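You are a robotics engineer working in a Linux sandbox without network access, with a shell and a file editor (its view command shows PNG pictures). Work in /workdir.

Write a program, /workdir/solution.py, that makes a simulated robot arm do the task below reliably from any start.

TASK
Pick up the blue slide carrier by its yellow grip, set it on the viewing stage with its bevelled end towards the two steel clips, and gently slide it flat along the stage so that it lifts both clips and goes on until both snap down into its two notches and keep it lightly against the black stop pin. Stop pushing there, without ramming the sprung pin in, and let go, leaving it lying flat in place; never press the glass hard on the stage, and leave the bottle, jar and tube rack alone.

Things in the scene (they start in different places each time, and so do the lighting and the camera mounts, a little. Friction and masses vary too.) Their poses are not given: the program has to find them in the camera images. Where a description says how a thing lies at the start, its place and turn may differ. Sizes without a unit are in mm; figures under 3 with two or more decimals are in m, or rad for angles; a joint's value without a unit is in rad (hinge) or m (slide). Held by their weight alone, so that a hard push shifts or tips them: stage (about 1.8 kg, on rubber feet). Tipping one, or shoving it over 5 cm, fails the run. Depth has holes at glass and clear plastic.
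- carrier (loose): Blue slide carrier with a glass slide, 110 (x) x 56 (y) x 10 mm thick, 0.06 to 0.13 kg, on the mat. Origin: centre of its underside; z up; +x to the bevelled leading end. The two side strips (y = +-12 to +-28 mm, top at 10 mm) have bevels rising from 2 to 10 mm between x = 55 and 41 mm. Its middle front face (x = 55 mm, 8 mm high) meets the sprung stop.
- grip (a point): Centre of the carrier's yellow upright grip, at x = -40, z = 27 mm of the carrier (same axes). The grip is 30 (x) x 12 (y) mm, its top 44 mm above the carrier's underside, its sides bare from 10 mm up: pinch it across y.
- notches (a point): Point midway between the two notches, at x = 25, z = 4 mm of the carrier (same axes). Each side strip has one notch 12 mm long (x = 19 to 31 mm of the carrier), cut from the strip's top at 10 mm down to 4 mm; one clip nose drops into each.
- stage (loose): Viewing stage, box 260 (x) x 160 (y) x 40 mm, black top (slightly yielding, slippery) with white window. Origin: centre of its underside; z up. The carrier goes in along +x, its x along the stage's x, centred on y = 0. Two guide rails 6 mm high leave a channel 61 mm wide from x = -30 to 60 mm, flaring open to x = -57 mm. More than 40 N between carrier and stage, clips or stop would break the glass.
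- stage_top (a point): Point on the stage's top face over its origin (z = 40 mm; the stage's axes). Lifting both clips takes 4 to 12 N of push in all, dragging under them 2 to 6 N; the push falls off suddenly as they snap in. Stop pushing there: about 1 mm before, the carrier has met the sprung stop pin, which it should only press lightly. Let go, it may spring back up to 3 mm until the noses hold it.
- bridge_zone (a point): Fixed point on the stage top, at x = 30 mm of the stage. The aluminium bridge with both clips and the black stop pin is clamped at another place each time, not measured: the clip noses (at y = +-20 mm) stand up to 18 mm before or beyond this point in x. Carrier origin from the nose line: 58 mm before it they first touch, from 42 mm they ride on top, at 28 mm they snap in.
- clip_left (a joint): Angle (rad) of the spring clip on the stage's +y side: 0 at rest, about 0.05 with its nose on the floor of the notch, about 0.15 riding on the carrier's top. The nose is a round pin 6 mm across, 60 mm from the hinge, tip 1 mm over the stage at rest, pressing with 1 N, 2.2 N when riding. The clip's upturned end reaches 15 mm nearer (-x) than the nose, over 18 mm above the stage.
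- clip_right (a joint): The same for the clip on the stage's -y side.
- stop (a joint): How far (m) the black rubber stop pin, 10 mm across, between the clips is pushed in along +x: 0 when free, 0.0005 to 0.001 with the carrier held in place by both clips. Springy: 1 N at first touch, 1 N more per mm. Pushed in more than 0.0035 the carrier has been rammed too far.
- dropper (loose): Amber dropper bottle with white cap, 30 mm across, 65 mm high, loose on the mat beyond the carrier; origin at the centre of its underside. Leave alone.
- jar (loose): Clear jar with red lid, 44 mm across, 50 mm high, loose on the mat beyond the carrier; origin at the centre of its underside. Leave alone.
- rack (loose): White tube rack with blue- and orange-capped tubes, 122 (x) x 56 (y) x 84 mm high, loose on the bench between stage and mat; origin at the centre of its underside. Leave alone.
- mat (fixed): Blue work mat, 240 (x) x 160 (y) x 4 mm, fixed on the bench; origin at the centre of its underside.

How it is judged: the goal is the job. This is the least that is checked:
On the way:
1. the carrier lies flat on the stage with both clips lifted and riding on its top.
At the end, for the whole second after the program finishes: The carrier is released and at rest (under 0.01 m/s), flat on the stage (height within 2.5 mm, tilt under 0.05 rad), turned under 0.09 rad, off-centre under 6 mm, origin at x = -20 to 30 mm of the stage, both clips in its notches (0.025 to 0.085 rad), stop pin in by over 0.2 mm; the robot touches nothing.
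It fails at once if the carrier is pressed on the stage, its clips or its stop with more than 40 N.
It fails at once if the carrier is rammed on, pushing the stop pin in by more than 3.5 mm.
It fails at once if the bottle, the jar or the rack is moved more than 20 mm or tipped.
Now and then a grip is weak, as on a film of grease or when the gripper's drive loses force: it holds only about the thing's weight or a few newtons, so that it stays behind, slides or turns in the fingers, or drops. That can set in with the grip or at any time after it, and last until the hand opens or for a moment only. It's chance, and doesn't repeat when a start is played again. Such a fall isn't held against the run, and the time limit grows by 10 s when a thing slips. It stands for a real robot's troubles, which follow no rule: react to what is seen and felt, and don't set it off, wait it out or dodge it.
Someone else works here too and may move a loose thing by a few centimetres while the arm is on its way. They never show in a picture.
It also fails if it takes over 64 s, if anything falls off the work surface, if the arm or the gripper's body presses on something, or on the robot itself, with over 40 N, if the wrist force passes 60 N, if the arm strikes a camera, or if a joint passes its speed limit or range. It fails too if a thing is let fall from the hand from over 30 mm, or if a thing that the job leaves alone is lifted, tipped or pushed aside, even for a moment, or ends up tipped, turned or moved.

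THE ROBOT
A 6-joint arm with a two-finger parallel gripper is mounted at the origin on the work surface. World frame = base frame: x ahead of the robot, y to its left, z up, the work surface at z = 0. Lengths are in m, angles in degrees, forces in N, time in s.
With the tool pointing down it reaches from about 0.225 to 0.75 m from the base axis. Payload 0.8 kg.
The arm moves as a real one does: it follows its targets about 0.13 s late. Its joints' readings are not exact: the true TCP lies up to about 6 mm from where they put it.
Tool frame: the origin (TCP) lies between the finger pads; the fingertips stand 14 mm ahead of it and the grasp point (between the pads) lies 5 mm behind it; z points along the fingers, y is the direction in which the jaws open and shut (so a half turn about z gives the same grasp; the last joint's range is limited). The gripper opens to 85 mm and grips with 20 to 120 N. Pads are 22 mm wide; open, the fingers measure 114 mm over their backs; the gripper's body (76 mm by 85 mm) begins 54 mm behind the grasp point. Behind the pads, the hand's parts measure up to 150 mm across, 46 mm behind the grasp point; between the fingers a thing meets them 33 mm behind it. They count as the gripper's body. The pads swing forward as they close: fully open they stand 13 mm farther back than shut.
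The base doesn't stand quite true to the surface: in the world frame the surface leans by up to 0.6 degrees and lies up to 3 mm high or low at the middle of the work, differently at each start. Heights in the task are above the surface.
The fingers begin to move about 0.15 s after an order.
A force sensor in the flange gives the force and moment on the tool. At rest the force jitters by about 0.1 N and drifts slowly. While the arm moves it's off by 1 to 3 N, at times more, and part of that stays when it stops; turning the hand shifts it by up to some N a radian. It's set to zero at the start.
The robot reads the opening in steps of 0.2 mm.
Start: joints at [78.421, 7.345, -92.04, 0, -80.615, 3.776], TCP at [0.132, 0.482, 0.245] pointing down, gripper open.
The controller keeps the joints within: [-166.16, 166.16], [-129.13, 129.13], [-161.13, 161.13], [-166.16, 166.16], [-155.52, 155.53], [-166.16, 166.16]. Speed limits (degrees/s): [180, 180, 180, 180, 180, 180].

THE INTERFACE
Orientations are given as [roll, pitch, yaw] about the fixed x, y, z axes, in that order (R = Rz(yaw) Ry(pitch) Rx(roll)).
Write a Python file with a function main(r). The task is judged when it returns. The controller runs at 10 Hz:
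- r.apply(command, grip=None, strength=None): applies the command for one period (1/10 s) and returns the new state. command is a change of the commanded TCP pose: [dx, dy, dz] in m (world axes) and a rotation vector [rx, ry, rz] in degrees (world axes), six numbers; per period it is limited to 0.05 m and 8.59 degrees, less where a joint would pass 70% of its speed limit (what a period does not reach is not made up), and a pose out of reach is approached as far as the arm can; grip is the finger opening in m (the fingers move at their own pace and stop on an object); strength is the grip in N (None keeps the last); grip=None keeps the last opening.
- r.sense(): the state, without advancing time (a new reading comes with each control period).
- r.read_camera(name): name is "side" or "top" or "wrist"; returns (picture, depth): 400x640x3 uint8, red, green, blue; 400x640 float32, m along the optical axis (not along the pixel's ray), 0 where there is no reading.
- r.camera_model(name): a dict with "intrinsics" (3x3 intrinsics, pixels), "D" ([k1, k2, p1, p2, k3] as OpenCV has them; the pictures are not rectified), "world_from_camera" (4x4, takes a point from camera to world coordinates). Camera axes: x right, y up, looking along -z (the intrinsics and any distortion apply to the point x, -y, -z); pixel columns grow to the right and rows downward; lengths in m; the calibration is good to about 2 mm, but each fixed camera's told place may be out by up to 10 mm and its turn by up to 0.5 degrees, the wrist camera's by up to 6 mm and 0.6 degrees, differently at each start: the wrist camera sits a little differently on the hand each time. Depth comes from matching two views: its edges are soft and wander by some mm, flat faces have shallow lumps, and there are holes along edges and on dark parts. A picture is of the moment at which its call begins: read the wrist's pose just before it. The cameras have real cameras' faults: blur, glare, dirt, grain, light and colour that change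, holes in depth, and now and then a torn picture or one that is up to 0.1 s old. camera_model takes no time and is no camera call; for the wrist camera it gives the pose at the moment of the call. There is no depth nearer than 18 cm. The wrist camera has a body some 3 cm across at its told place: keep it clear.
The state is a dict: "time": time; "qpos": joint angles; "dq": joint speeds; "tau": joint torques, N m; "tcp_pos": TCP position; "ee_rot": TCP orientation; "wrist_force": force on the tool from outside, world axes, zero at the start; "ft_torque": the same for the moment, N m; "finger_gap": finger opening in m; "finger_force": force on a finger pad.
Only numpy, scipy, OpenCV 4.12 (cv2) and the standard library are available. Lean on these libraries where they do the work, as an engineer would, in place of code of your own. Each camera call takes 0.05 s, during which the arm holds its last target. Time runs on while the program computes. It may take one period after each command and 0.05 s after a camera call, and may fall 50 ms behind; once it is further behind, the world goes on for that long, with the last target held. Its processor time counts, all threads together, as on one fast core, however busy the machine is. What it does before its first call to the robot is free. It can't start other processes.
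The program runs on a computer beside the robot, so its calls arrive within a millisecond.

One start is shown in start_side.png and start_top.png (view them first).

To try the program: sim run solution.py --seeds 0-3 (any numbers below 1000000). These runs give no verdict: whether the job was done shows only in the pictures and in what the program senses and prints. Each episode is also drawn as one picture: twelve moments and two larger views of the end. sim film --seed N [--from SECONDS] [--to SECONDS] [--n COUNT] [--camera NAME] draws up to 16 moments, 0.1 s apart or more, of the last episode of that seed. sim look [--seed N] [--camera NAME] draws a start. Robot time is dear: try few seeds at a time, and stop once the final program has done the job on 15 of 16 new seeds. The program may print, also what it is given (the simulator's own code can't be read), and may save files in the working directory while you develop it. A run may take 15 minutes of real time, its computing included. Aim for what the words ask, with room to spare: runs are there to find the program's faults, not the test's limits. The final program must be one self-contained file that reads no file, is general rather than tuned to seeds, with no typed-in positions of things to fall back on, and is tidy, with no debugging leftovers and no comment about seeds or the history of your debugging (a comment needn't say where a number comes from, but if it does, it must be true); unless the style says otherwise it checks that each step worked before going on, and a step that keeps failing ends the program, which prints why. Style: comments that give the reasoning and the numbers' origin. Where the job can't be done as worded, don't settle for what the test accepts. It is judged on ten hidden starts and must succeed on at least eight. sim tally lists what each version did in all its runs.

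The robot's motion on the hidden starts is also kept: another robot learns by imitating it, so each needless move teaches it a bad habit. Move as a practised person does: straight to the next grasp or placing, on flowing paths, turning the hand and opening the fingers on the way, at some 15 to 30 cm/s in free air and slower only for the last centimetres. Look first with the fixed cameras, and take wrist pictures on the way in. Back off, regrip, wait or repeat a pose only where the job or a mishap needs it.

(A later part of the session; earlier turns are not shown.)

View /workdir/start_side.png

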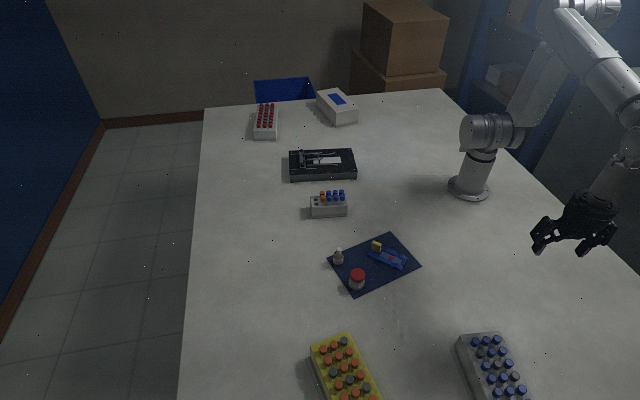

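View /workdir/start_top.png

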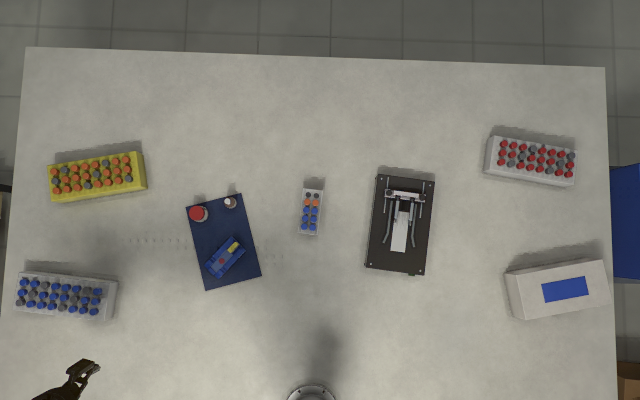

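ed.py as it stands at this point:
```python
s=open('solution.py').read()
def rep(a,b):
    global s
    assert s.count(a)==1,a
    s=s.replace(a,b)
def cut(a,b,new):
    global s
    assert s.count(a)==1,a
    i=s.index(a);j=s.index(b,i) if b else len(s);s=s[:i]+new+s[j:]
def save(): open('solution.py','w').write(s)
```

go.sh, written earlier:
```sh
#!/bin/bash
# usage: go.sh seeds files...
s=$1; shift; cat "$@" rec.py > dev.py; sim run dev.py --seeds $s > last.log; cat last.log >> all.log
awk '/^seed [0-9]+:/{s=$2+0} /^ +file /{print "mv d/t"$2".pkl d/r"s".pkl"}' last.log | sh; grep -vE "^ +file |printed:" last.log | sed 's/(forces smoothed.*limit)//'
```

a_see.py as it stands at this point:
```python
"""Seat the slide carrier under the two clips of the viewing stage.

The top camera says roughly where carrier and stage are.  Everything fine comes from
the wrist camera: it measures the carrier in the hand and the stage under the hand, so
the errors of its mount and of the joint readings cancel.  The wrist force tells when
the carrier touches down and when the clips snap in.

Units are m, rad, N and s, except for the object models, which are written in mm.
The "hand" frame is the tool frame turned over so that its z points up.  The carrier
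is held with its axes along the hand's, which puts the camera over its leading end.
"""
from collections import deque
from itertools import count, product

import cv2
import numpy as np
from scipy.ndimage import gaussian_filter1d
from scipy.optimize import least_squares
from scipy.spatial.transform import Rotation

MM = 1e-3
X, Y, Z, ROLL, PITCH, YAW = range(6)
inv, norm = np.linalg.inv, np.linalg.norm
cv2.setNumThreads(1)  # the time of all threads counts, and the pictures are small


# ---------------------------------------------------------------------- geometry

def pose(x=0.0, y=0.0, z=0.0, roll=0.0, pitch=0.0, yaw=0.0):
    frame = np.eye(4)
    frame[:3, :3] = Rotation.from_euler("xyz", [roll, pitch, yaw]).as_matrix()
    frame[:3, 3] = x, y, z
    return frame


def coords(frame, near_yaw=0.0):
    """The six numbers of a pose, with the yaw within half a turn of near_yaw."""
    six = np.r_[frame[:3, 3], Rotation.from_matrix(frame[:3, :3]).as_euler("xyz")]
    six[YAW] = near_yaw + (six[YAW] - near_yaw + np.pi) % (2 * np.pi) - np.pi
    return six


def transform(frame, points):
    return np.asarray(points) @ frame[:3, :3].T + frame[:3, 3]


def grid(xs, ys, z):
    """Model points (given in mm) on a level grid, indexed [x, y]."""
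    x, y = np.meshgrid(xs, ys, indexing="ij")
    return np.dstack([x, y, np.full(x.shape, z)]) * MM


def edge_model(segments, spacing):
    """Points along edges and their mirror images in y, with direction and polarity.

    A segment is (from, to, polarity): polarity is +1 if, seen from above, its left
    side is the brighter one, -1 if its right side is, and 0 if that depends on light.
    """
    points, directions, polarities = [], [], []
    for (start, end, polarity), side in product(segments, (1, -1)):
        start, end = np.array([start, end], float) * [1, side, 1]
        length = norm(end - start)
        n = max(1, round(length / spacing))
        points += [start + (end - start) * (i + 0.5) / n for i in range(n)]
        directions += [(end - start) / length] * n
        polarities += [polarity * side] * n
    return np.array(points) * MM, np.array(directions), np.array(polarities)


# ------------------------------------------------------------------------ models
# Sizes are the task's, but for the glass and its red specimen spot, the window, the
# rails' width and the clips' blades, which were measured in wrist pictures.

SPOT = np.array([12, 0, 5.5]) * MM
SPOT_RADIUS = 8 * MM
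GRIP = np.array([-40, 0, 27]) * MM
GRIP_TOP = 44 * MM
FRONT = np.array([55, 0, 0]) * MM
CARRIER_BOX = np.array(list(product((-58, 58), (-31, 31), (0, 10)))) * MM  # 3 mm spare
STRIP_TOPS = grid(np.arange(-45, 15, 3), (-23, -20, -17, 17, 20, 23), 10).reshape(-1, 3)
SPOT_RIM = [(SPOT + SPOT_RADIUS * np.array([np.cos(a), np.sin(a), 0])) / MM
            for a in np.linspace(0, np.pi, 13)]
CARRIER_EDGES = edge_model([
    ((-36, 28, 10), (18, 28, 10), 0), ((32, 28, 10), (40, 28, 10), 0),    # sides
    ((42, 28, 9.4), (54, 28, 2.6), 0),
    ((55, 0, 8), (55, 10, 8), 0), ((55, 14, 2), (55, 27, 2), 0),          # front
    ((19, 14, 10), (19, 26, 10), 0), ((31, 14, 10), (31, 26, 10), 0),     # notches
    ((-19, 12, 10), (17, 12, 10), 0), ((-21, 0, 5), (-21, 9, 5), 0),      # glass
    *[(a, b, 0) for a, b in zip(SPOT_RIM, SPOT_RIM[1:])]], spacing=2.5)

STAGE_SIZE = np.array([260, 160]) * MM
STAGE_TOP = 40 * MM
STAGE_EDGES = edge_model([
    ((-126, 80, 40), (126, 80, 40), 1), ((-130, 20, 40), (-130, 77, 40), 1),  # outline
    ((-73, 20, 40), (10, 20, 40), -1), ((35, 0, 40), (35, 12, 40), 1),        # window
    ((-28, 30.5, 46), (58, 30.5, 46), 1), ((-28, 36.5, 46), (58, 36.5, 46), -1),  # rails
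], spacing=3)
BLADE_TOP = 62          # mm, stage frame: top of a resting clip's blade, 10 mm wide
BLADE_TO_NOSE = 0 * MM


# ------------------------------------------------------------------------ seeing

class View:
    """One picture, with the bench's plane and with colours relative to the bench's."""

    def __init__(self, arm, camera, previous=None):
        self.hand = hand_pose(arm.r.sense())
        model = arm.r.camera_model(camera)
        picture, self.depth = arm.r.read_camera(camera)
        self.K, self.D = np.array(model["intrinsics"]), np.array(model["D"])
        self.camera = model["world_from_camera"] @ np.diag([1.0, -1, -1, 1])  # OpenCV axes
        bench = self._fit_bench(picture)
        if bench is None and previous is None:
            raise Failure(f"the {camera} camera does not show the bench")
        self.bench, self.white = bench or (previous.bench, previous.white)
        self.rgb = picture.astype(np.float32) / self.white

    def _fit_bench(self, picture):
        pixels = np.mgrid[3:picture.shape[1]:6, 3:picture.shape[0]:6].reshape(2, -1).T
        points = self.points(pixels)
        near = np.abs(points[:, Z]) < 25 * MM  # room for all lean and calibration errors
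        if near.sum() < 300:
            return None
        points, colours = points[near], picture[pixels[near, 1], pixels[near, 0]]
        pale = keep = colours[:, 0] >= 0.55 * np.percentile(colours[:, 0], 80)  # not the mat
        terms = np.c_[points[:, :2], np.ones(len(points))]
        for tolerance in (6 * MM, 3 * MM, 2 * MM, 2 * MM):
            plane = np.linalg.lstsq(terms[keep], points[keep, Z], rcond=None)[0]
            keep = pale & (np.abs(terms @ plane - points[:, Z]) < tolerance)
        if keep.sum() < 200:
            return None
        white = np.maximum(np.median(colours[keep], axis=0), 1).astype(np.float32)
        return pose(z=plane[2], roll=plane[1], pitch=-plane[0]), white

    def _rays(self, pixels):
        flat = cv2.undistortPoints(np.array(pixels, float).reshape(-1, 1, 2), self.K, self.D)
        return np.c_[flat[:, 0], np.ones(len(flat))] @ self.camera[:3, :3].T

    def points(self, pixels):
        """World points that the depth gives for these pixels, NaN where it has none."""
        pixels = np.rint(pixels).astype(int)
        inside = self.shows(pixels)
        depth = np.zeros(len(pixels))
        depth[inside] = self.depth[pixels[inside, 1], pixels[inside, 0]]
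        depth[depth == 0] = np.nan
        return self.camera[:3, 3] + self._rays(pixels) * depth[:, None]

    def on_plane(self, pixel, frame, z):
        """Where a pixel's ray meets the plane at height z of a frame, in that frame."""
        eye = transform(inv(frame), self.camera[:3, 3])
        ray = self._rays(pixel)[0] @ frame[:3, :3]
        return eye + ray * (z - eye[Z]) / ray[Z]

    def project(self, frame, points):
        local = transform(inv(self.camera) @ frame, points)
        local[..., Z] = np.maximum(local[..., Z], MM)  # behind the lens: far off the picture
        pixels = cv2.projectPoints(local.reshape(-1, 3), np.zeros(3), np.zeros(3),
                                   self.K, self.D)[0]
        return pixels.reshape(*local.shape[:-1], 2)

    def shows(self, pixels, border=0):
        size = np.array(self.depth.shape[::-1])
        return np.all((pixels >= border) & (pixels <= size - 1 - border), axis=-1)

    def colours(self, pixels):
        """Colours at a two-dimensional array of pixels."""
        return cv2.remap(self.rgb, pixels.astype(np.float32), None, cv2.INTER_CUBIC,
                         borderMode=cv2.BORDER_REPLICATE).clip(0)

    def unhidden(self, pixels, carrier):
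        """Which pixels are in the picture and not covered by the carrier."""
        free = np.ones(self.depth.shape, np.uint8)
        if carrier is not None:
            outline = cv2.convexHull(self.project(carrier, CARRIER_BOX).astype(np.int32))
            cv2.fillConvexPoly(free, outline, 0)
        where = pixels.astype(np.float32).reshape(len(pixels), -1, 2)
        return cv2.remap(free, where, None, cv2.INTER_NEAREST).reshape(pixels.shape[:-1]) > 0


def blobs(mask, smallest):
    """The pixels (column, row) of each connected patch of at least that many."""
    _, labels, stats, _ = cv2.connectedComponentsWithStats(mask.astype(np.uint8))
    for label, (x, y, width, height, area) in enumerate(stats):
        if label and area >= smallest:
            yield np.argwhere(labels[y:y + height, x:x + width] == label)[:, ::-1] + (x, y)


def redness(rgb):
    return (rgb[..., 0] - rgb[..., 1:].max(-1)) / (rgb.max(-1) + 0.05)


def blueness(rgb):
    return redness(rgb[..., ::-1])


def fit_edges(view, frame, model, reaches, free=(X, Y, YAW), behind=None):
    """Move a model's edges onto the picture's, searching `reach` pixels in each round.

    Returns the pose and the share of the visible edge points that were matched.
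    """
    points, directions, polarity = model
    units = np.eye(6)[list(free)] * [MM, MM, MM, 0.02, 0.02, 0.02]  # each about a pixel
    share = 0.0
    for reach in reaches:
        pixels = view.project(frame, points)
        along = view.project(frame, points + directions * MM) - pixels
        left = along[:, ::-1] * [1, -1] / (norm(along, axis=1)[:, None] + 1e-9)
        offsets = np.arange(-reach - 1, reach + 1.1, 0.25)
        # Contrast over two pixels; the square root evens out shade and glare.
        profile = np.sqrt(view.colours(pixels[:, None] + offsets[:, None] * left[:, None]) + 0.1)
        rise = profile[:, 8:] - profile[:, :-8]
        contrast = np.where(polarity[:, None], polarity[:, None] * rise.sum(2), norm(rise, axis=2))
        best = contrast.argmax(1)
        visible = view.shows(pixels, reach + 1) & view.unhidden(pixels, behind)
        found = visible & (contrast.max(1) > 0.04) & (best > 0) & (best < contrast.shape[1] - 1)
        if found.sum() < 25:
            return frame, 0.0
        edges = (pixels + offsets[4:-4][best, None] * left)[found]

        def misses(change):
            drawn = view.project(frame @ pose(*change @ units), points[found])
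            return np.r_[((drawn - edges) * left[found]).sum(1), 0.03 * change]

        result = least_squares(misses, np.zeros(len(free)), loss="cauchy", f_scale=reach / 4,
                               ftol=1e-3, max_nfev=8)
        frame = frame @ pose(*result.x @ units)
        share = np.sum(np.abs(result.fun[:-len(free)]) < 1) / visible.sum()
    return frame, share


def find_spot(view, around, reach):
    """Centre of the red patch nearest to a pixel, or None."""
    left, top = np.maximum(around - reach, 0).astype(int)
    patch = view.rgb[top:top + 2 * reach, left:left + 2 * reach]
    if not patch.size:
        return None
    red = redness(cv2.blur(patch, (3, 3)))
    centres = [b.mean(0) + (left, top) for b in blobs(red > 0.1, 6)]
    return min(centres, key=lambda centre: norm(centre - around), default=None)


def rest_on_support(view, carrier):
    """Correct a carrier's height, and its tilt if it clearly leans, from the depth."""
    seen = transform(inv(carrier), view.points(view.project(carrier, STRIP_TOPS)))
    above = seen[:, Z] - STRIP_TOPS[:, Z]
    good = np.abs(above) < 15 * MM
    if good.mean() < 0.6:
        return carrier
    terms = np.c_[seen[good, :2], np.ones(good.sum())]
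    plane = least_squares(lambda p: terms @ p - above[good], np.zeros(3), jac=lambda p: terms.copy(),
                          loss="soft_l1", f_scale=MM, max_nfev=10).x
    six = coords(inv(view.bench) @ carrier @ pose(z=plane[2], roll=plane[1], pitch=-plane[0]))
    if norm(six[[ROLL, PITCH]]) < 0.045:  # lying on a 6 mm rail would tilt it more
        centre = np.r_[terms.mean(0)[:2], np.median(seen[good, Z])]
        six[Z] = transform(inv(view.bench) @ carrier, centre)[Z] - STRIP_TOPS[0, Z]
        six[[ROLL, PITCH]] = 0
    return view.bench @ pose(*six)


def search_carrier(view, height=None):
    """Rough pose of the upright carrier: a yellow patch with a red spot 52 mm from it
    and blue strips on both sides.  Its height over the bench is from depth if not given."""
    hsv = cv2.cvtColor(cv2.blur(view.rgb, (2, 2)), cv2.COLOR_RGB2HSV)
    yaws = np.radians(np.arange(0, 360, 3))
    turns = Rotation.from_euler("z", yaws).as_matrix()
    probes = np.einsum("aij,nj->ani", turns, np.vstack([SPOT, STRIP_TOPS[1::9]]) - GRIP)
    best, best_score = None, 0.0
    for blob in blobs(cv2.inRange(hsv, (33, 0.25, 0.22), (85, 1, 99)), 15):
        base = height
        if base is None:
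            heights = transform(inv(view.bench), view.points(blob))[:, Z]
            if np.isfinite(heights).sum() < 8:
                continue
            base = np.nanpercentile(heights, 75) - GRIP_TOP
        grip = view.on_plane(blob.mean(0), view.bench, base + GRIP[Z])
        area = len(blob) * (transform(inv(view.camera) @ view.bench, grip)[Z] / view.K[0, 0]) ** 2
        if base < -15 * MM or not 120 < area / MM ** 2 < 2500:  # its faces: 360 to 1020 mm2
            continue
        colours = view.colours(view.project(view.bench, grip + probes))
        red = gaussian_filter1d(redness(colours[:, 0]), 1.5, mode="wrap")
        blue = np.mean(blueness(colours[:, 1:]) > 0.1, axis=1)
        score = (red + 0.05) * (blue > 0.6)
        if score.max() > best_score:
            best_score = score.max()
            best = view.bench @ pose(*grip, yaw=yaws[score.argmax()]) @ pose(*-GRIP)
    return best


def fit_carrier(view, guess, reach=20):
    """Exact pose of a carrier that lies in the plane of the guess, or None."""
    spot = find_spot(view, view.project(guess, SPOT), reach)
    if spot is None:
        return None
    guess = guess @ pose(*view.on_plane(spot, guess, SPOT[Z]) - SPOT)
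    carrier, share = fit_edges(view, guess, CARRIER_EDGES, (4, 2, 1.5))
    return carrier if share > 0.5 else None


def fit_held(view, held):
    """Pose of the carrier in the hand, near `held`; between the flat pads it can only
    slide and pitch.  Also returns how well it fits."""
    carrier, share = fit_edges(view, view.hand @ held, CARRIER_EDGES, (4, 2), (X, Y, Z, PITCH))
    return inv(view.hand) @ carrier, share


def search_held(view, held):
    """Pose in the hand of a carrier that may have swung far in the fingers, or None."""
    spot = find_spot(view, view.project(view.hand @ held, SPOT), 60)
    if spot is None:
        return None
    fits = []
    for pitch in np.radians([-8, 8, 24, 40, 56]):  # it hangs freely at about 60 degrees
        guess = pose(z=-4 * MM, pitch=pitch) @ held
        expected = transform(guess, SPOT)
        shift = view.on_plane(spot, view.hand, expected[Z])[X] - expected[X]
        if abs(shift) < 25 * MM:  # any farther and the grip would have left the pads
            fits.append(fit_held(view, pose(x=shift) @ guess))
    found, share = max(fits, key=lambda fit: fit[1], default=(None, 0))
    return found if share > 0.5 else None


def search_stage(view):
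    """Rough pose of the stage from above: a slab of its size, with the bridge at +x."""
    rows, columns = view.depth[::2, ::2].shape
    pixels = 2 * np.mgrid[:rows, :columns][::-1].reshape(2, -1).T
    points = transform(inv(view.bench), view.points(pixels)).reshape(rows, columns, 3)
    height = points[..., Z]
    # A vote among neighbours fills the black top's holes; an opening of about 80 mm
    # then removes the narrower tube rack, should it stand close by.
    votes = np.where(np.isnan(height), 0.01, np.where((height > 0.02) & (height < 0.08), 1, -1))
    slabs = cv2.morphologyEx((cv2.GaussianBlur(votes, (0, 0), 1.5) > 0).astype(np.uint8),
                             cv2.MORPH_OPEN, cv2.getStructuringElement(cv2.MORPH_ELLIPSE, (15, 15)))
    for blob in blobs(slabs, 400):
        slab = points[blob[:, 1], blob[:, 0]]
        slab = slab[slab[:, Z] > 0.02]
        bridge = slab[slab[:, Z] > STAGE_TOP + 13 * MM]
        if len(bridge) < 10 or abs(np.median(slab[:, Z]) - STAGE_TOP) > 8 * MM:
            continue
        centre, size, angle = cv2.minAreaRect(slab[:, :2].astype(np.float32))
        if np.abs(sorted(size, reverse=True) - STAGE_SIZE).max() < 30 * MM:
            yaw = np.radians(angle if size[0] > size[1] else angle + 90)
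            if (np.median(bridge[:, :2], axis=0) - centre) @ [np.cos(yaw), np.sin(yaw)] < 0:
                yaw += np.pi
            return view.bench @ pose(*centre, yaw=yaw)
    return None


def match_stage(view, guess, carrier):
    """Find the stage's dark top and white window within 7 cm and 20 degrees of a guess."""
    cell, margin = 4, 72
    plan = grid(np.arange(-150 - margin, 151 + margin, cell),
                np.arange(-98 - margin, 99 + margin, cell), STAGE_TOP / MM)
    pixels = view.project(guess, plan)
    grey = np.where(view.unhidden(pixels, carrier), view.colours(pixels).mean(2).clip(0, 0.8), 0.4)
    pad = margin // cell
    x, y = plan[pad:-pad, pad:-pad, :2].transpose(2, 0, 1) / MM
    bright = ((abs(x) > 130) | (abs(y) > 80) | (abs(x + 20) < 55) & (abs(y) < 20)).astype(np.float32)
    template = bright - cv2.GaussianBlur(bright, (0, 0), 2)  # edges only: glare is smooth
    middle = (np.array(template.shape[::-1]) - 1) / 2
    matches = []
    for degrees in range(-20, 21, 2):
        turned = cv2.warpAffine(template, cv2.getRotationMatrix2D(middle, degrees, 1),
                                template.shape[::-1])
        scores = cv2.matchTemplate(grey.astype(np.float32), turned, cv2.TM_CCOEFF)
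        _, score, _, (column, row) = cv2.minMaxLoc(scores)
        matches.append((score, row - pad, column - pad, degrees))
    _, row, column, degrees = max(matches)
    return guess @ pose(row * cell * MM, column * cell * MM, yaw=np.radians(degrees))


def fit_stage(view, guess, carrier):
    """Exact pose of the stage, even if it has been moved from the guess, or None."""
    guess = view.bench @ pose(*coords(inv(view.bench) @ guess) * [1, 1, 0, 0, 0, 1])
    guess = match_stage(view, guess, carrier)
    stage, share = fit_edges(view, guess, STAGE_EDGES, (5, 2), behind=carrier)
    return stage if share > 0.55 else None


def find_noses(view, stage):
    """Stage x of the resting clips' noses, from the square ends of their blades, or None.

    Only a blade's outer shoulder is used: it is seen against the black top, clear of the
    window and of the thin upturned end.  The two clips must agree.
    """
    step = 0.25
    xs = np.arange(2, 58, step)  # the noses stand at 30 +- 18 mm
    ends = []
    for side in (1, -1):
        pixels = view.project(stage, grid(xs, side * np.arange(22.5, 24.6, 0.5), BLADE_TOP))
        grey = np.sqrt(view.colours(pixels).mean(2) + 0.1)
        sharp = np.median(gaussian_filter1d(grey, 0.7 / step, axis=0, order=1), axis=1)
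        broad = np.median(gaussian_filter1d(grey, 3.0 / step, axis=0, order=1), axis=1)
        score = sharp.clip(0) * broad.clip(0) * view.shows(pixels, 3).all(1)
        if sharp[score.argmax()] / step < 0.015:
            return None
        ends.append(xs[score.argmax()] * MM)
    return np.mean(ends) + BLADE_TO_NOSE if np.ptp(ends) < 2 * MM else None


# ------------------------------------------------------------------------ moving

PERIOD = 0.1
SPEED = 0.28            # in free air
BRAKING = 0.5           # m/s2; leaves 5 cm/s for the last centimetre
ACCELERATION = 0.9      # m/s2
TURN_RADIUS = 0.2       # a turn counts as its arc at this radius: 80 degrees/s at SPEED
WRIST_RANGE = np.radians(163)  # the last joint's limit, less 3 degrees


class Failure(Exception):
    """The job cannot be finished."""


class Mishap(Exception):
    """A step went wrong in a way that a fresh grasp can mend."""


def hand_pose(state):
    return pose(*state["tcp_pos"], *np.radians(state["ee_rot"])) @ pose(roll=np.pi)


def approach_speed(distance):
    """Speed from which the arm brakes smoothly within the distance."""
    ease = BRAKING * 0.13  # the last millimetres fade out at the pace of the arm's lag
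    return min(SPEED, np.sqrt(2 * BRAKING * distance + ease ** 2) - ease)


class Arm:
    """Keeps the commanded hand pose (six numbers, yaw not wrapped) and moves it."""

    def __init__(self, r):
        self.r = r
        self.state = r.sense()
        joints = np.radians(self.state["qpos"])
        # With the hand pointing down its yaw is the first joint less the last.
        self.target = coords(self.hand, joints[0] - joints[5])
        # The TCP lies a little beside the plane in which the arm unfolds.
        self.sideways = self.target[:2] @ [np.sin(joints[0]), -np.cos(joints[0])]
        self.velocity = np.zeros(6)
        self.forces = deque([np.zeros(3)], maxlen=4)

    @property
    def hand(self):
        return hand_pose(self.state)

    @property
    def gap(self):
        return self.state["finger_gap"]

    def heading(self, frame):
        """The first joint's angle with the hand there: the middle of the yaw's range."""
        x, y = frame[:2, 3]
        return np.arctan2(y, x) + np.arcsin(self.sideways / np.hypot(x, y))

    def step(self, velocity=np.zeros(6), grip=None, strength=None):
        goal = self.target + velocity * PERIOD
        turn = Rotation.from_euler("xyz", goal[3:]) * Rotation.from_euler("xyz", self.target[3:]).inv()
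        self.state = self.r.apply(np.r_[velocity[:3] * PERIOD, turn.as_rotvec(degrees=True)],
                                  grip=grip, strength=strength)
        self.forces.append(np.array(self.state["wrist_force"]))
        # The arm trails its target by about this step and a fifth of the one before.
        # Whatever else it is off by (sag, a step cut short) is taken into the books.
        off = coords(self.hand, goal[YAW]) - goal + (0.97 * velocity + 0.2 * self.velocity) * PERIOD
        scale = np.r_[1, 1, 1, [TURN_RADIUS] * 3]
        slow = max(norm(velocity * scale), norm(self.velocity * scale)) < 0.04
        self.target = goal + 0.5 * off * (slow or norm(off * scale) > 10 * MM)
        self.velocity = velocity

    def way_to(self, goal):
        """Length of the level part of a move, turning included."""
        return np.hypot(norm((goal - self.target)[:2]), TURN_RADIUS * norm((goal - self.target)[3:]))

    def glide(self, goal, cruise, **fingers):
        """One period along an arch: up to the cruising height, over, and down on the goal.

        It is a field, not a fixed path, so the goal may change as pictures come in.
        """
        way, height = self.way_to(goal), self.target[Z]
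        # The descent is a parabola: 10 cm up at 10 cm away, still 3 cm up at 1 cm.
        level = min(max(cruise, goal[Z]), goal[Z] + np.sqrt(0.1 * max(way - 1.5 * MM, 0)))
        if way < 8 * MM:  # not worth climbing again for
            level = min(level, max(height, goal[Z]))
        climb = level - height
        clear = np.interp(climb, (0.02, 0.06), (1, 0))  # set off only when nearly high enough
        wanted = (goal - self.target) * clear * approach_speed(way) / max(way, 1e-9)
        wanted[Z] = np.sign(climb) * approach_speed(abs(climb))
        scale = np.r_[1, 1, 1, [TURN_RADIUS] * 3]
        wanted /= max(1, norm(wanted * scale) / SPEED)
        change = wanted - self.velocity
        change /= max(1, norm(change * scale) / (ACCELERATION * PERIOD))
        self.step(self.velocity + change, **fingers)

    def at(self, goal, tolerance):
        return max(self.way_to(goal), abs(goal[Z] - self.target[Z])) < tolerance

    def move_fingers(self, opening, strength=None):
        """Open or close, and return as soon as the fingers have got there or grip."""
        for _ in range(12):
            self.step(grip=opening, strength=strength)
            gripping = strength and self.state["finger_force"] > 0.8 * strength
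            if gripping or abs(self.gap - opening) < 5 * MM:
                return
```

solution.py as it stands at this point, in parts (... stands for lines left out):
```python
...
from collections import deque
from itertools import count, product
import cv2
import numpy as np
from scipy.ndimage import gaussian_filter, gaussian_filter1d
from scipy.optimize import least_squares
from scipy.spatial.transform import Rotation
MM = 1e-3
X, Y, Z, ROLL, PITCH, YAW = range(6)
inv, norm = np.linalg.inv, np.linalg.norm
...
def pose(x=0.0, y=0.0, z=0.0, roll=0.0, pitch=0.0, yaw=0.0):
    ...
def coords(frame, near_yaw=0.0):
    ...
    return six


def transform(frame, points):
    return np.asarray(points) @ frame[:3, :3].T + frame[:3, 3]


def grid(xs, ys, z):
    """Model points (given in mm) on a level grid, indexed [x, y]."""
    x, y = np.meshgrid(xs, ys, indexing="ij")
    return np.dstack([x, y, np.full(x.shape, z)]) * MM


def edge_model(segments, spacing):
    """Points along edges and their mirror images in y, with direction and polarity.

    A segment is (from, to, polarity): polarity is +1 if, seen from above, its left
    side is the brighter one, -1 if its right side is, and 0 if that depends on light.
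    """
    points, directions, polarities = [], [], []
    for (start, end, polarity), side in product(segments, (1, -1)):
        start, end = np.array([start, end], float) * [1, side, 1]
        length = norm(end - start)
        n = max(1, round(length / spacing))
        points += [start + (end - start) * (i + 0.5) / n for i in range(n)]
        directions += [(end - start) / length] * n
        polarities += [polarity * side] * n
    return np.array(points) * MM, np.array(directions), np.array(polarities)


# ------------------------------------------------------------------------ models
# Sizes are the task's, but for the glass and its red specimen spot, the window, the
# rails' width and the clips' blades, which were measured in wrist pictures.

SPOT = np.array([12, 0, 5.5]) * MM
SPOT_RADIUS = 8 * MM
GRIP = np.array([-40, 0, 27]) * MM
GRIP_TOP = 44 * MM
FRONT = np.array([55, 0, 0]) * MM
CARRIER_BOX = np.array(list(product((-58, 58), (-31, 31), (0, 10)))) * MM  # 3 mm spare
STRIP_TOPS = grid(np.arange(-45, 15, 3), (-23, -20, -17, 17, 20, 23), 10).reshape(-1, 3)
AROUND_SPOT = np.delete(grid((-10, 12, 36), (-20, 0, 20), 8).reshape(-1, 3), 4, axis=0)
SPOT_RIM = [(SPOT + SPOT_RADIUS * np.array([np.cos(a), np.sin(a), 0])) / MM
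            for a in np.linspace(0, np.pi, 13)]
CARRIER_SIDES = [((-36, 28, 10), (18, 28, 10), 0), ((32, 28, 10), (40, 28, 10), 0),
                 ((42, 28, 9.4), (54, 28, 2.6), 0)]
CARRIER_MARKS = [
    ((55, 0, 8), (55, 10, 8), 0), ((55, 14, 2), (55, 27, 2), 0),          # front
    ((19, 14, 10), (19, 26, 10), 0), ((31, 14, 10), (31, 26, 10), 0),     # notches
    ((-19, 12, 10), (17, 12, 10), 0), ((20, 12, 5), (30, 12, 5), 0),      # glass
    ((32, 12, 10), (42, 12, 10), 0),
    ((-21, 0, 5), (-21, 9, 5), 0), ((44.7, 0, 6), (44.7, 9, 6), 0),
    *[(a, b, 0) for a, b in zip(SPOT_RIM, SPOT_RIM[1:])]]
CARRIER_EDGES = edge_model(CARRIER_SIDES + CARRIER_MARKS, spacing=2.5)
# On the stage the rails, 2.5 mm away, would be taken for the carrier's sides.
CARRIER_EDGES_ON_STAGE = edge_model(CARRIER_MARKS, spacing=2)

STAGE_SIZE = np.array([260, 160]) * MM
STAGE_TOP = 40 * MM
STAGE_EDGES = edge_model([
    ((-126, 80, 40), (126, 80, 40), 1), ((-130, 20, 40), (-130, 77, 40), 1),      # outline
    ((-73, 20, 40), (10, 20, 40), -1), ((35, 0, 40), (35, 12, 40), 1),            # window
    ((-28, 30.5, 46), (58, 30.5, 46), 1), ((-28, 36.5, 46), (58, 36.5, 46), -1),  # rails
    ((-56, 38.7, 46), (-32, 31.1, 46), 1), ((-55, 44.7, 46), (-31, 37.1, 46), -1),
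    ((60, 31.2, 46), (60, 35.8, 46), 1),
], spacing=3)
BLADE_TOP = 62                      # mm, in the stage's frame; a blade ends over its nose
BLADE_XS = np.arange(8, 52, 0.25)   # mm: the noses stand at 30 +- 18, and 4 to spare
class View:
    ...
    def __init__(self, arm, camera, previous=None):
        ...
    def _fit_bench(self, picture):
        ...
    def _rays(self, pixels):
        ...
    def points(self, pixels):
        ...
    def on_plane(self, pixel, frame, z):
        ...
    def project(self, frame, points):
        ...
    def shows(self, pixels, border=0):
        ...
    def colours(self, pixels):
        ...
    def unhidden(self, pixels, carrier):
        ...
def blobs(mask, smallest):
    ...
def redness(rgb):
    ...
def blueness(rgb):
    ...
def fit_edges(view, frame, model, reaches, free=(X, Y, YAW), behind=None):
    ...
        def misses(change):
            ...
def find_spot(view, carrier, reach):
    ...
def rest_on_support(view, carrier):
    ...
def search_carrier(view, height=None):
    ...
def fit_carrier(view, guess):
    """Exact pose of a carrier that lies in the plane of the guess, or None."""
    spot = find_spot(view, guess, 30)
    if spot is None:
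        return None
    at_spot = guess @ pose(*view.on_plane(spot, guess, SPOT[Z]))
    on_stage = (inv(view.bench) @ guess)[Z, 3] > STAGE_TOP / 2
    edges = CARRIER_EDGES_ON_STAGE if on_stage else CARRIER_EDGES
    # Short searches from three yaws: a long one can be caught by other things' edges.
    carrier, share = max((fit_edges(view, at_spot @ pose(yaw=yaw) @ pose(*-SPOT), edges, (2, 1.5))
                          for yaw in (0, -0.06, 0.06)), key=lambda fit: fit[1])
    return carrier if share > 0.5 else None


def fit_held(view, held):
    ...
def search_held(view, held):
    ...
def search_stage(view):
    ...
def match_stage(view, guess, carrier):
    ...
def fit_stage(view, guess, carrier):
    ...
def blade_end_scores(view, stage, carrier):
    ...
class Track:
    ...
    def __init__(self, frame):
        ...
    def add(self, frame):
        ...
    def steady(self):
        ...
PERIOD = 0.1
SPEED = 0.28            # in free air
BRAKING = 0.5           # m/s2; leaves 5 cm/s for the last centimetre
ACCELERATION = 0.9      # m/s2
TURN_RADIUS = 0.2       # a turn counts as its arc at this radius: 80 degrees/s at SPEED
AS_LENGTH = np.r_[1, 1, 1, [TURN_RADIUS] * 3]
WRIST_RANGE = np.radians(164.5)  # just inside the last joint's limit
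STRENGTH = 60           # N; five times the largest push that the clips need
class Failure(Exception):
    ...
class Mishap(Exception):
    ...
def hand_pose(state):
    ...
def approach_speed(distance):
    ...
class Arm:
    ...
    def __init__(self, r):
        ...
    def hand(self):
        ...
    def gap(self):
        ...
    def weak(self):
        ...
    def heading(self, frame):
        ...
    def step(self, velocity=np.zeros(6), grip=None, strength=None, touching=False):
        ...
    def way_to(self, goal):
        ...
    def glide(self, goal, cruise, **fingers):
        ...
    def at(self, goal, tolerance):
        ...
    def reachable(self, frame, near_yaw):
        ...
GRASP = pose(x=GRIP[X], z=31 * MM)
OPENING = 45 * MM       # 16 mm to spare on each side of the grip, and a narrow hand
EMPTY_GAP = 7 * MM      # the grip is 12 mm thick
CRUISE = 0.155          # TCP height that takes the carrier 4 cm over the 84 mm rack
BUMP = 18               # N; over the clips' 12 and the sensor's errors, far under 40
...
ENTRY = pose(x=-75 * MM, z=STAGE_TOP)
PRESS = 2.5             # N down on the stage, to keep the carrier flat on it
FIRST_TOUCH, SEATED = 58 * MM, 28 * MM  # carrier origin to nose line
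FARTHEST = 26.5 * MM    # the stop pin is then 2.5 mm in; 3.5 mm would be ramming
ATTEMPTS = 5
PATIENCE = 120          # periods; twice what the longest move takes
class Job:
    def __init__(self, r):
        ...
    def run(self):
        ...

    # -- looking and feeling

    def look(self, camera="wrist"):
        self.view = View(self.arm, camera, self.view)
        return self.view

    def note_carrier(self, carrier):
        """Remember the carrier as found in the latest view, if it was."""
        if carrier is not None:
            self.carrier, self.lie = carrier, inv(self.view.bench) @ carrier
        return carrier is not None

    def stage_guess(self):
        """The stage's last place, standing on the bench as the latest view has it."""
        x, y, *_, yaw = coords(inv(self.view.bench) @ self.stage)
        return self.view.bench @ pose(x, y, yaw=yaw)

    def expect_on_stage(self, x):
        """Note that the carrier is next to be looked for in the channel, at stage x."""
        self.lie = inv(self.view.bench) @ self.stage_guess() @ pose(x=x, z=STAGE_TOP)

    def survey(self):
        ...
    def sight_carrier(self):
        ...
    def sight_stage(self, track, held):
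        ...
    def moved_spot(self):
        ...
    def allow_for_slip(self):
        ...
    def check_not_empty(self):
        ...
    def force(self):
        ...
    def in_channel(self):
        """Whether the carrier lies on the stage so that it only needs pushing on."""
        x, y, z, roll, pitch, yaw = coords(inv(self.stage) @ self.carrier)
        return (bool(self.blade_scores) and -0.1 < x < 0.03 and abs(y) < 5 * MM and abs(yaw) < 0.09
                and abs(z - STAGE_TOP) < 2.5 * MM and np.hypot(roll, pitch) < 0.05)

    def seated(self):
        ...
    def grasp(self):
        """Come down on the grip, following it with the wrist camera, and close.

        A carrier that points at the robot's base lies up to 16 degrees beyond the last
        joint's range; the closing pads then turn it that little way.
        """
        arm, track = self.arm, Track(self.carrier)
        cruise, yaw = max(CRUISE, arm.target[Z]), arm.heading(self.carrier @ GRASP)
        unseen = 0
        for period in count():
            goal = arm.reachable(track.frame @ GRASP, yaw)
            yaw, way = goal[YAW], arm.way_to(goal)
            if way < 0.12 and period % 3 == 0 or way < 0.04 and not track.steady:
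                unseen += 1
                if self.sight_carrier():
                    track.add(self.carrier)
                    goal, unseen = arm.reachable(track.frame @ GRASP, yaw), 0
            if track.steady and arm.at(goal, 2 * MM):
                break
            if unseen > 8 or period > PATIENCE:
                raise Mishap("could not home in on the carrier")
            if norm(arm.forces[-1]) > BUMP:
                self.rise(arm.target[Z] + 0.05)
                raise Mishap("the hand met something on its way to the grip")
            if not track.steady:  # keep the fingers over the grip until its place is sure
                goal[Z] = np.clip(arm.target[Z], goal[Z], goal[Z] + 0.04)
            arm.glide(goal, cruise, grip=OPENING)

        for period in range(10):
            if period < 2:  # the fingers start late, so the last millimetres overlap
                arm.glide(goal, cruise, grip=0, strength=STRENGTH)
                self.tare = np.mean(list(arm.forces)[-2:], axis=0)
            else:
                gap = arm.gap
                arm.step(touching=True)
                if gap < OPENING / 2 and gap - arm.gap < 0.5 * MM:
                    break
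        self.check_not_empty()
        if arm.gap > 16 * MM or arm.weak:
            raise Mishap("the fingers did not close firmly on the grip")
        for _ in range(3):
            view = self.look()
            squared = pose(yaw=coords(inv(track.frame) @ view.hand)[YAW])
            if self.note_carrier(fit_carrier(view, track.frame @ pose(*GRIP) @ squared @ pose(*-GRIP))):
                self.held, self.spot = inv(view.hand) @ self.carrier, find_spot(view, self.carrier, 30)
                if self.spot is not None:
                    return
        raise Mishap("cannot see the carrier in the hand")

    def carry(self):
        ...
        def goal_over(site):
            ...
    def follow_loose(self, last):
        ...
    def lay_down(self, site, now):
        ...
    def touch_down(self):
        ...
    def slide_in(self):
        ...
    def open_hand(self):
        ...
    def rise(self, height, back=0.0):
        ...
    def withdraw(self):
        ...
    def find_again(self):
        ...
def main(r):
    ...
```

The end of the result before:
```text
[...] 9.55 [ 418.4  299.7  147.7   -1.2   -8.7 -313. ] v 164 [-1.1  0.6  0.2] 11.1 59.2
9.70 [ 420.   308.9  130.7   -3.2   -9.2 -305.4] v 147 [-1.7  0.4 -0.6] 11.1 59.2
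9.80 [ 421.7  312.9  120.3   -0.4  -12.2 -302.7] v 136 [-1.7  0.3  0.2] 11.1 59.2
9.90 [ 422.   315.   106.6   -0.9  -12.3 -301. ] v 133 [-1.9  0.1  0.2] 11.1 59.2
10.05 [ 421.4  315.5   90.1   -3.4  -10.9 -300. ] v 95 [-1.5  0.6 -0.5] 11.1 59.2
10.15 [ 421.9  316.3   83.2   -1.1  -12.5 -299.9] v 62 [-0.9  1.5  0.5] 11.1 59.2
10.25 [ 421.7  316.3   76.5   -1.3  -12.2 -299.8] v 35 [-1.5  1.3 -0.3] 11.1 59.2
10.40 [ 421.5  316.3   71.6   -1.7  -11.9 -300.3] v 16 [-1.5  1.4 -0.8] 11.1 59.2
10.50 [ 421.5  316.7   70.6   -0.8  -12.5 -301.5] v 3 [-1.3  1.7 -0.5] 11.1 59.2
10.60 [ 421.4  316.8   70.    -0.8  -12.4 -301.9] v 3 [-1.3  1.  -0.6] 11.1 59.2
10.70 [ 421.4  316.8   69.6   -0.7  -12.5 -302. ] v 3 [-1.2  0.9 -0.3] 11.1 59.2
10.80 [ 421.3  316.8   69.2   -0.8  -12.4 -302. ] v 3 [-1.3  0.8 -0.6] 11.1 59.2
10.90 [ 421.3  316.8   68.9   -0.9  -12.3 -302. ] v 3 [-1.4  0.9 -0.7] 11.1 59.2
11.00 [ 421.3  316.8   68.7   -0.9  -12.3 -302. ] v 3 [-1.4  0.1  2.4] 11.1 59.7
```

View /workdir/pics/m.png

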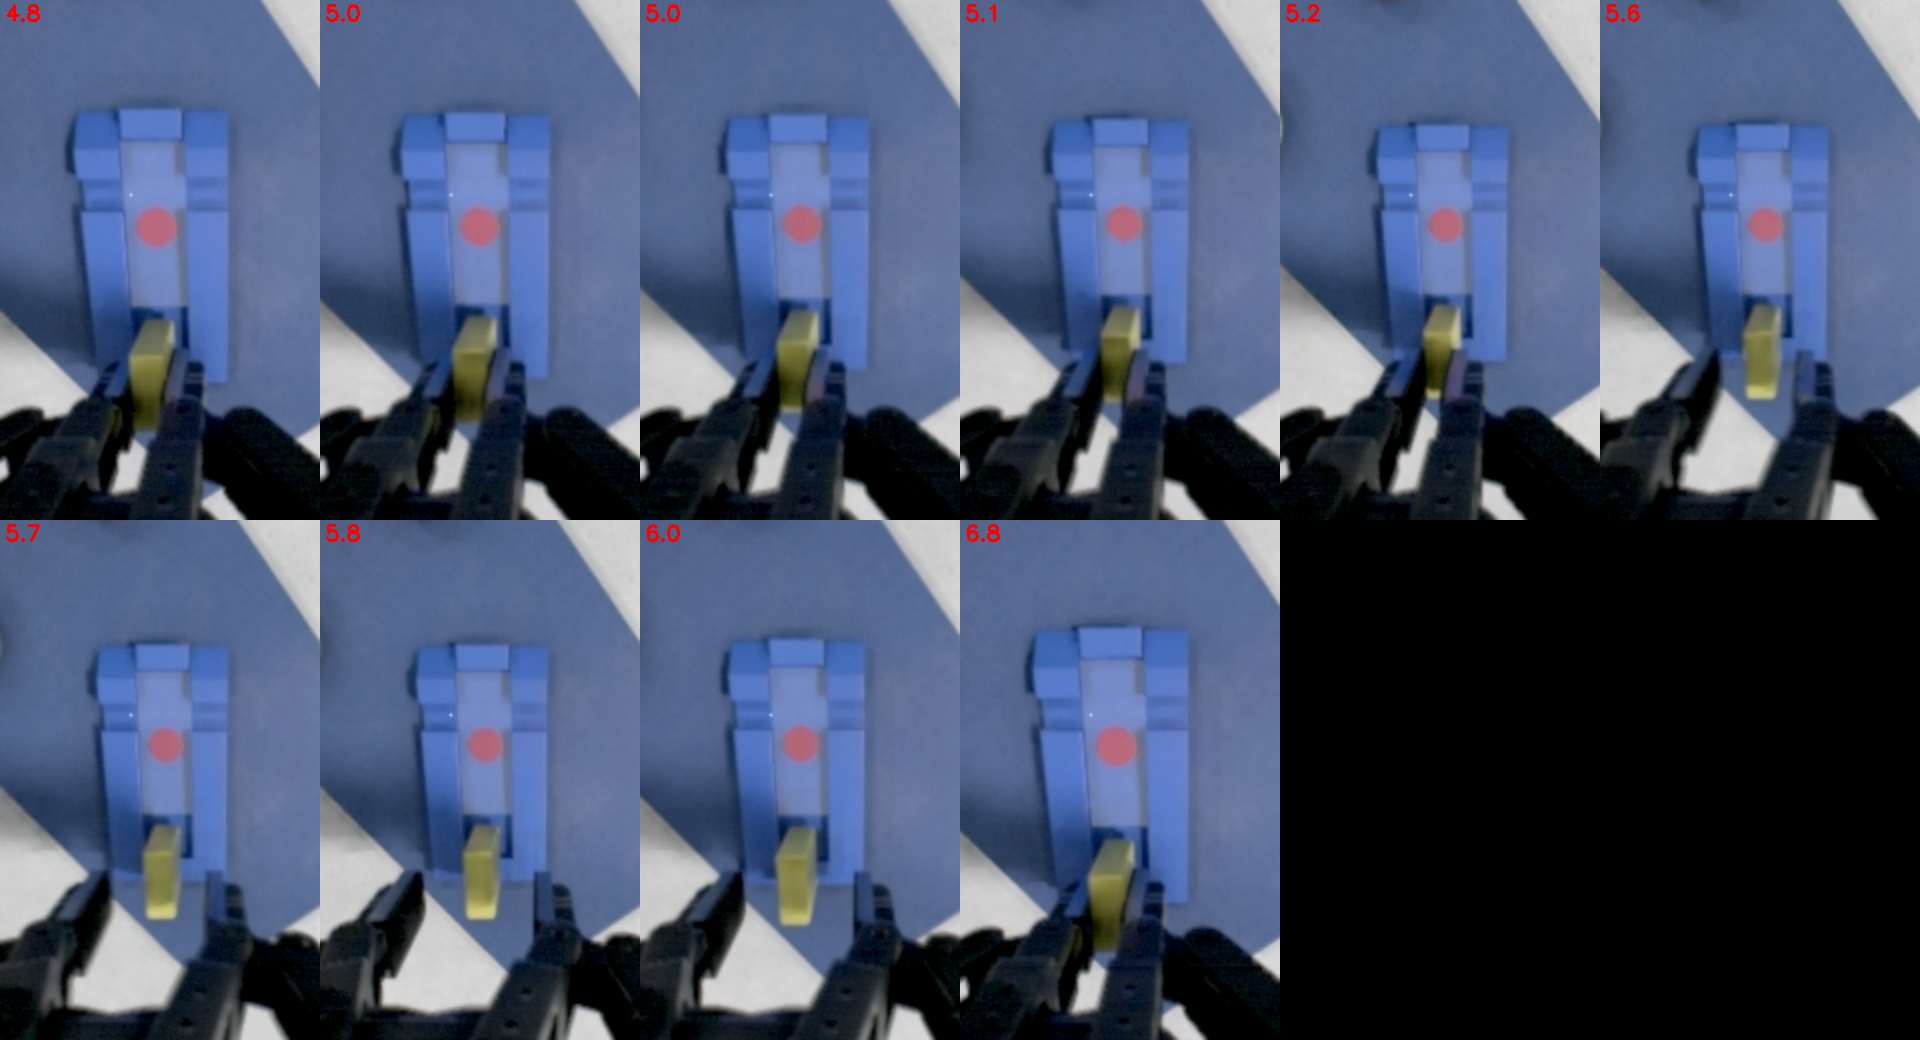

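```bash
cd /workdir; python3 - <<'E'
from ed import *
cut("CARRIER_SIDES = ","    ((55, 0, 8), (55, 10, 8), 0)",'''CARRIER_EDGES = edge_model([
    ((-36, 28, 10), (18, 28, 10), 0), ((32, 28, 10), (40, 28, 10), 0),    # sides
    ((42, 28, 9.4), (54, 28, 2.6), 0),
''')
cut("    *[(a, b, 0) for a, b in zip(SPOT_RIM","STAGE_SIZE =",'''    *[(a, b, 0) for a, b in zip(SPOT_RIM, SPOT_RIM[1:])],
], spacing=2.5)

''')
cut("    on_stage = ","    return carrier if share > 0.5",'''    # Short searches from three yaws: a long one can be caught by other things' edges.
    starts = (at_spot @ pose(yaw=yaw) @ pose(*-SPOT) for yaw in (0, -0.06, 0.06))
    carrier, share = max((fit_edges(view, start, CARRIER_EDGES, (2, 1.5)) for start in starts),
                         key=lambda fit: fit[1])
''')
cut("    def note_carrier","    def stage_guess",'''    def note_carrier(self, carrier):
        """Remember the carrier as found in the latest view; says whether it was found."""
        if carrier is None:
            return False
        self.carrier = carrier
        if self.in_channel():  # the rails confuse the fitted yaw, but they also set it
            self.carrier = squared_to(self.stage, carrier, SPOT)
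        self.lie = inv(self.view.bench) @ self.carrier
        return True

''')
rep('''def grid(xs''','''def squared_to(other, frame, pivot):
    """The frame turned about one of its points so that it has the other's yaw."""
    return frame @ pose(*pivot, yaw=coords(inv(frame) @ other)[YAW]) @ pose(*-pivot)


def grid(xs''')
rep('''            squared = pose(yaw=coords(inv(track.frame) @ view.hand)[YAW])
''','')
rep("track.frame @ pose(*GRIP) @ squared @ pose(*-GRIP)","squared_to(view.hand, track.frame, GRIP)")
rep('''        x, y, z, roll, pitch, yaw = coords(inv(self.stage) @ self.carrier)
        return (bool(self.blade_scores) and -0.1 < x < 0.03 and abs(y) < 5 * MM and abs(yaw) < 0.09
''','''        if not self.blade_scores:  # the stage has not been seen from close by yet
            return False
        x, y, z, roll, pitch, yaw = coords(inv(self.stage) @ self.carrier)
        return (-0.1 < x < 0.03 and abs(y) < 5 * MM and abs(yaw) < 0.12
''')
save()
E
cat > inj.py <<'E'


_I={'n':None,'left':0,'done':False,'g':None}
def _hook(name):
    f=getattr(Job,name)
    def g(self,*a):
        if not _I['done'] and _I['n'] is None:
            _I['n']=0; ap=self.arm.r.apply
            def apply(c,grip=None,strength=None):
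                _I['n']+=1
                if not _I['done'] and INJ[1](self,_I['n']): _I['done']=True;_I['left']=INJ[2]+1;print(' inject',round(self.arm.state['time'],1))
                if grip: _I['left']=0
                if _I['left']>0:
                    _I['left']-=1; grip=INJ[3] if _I['left'] else 0
                return ap(c,grip=grip,strength=strength)
            self.arm.r.apply=apply
        return f(self,*a)
    setattr(Job,name,g)
_hook(INJ[0])
E
echo "INJ=('carry',lambda s,n:n>3,99,.01195)" > x.py; ./go.sh 13 solution.py x.py inj.py dbg.py
echo "INJ=('carry',lambda s,n:n>17,99,.01195)" > x.py; ./go.sh 14 solution.py x.py inj.py dbg.py
echo "INJ=('slide_in',lambda s,n:n>16,99,.01195)" > x.py; ./go.sh 15 solution.py x.py inj.py dbg.py
```

```text
seed 13: stopped at 18.05 s: the program stopped with an error, or used up its computing time (18.05 s)
  peaks : {'wrist_N': 8.37, 'joint_speed': 0.32}; upsets: ['stage was moved 32 mm at 6.8 s']
    Traceback (most recent call last):
      File "/workdir/dev.py", line 996, in main
        k=int(abs(R.L[0][3]['world_from_camera'][0,3])*1e7); print('file',k); pickle.dump(R.L,open(f'd/t{k}.pkl','wb'))
                                                                              ~~~~~~~~~~~^^^^^^^^^^^^^^^^^^^^^^^^^^^^^^
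    OSError: [Errno 27] File too large
     4.0 grasp [ 40.1  -2.9 -31.6   0.7   0.5  12.7]
     inject 4.4
     10.0 carry (np.float64(0.03075), 28, np.float64(0.088))
     10.7 touch_down (array([-74.8,  -0.2,  40.4,  -0.1,  -0.6,  -1.3]), array([-0.6, -0.3,  2.6]))
     16.9 slide_in 31.2:2.2 30.4:1.1 29.4:-1.7 28.1:-2.8 28.2:-3.1 28.2:-2.1 28.2:-1.4 28.2:0.3 28.3:1.4 28.3:2.1 28.2:2.2 28.2:2.8
    16.9 s: the clips were not felt to snap in
     17.2 find_again [ 468.1 -196.3   40.     0.     0.  -156.2]
     18.0 withdraw (array([ 2.6, -1.5, 40.4, -0. ,  0. ,  0.5]), 'd 28.1')
    The carrier is seated under both clips.
seed 13 drawn, picture: /workdir/pics/film_23_13.png
1 run
seed 14: stopped at 17.85 s: the program stopped with an error, or used up its computing time (17.85 s)
  peaks : {'wrist_N': 7.36, 'joint_speed': 0.21}
    Traceback (most recent call last):
      File "/workdir/dev.py", line 996, in main
        k=int(abs(R.L[0][3]['world_from_camera'][0,3])*1e7); print('file',k); pickle.dump(R.L,open(f'd/t{k}.pkl','wb'))
                                                                              ~~~~~~~~~~~^^^^^^^^^^^^^^^^^^^^^^^^^^^^^^
    OSError: [Errno 27] File too large
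     4.0 grasp [ 39.8  -1.5 -31.1   0.5   0.4   2.8]
     inject 6.0
     9.1 lay_down (array([ 0.407, -0.298,  0.079, -0.01 , -0.014,  0.199]), array([ 0.8, -0.1,  0.8]))
     9.1 carry (np.float64(0.0275), 22, np.float64(0.085))
    9.1 s: the carrier shifted in the fingers
     9.4 find_again [ 447.4 -292.    40.     0.     0.   202.1]
     10.3 grasp [ 40.   -1.3 -31.1   0.2   0.3  -0. ]
     11.1 slide_in 109.5:-0.2 110.0:-0.2 110.1:0.2 110.1:-0.2 109.9:-0.7 109.6:-1.2 109.5:-0.5 109.5:-0.5 108.8:0.1 106.0:0.2 100.3:-0.1 95.7:0.3
    11.1 s: the fingers slid along the grip
     11.4 find_again [ 452.3 -291.9   40.     0.     0.   202.1]
     12.9 grasp [ 40.   -1.1 -31.5   0.8   0.4  -1. ]
     16.8 slide_in 34.7:2.7 33.5:3.0 32.9:2.8 32.2:2.4 31.4:1.5 30.5:-2.1 29.3:-2.4 29.4:-2.3 29.4:-1.4 29.3:-0.1 29.3:1.4 29.3:2.5
     17.8 withdraw (array([-0.9, -1.9, 40.3,  0. ,  0. , -1.1]), 'd 28.4')
    The carrier is seated under both clips.
seed 14 drawn, picture: /workdir/pics/film_24_14.png
1 run
seed 15: stopped at 18.85 s: the program stopped with an error, or used up its computing time (18.85 s)
  peaks : {'wrist_N': 13.45, 'joint_speed': 0.24}
    Traceback (most recent call last):
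      File "/workdir/dev.py", line 996, in main
        k=int(abs(R.L[0][3]['world_from_camera'][0,3])*1e7); print('file',k); pickle.dump(R.L,open(f'd/t{k}.pkl','wb'))
                                                                              ~~~~~~~~~~~^^^^^^^^^^^^^^^^^^^^^^^^^^^^^^
    OSError: [Errno 27] File too large
     5.2 grasp [ 40.4   4.7 -31.5   0.    0.9 -11. ]
     9.2 carry (np.float64(0.0465), 10, np.float64(0.067))
     9.8 touch_down (array([-75.1,   0.1,  40.2,   0.1,   0.1,   0.3]), array([-0.7, -0.4,  2.1]))
     inject 11.6
     13.7 slide_in 64.4:3.3 63.1:5.7 60.8:5.9 58.9:6.1 57.0:6.6 55.1:6.8 53.2:6.6 51.3:6.5 49.2:6.2 47.2:5.6 45.2:6.2 43.3:6.2
    13.7 s: the fingers slid along the grip
     14.1 find_again [ 545.6  261.1   40.     0.     0.  -287.1]
     15.6 grasp [ 39.2   4.5 -31.4   5.2  -0.8   0.5]
     17.8 slide_in 33.8:2.8 32.6:2.5 32.0:2.5 31.4:1.9 30.7:1.8 30.0:1.0 28.9:-2.5 27.4:-3.2 27.4:-3.2 27.4:-3.7 27.4:-3.1 27.4:-2.2
     18.8 withdraw (array([18. , -0.5, 40.3, -0. ,  0. ,  1.3]), 'd 28.5')
    The carrier is seated under both clips.
seed 15 drawn, picture: /workdir/pics/film_25_15.png
1 run
```

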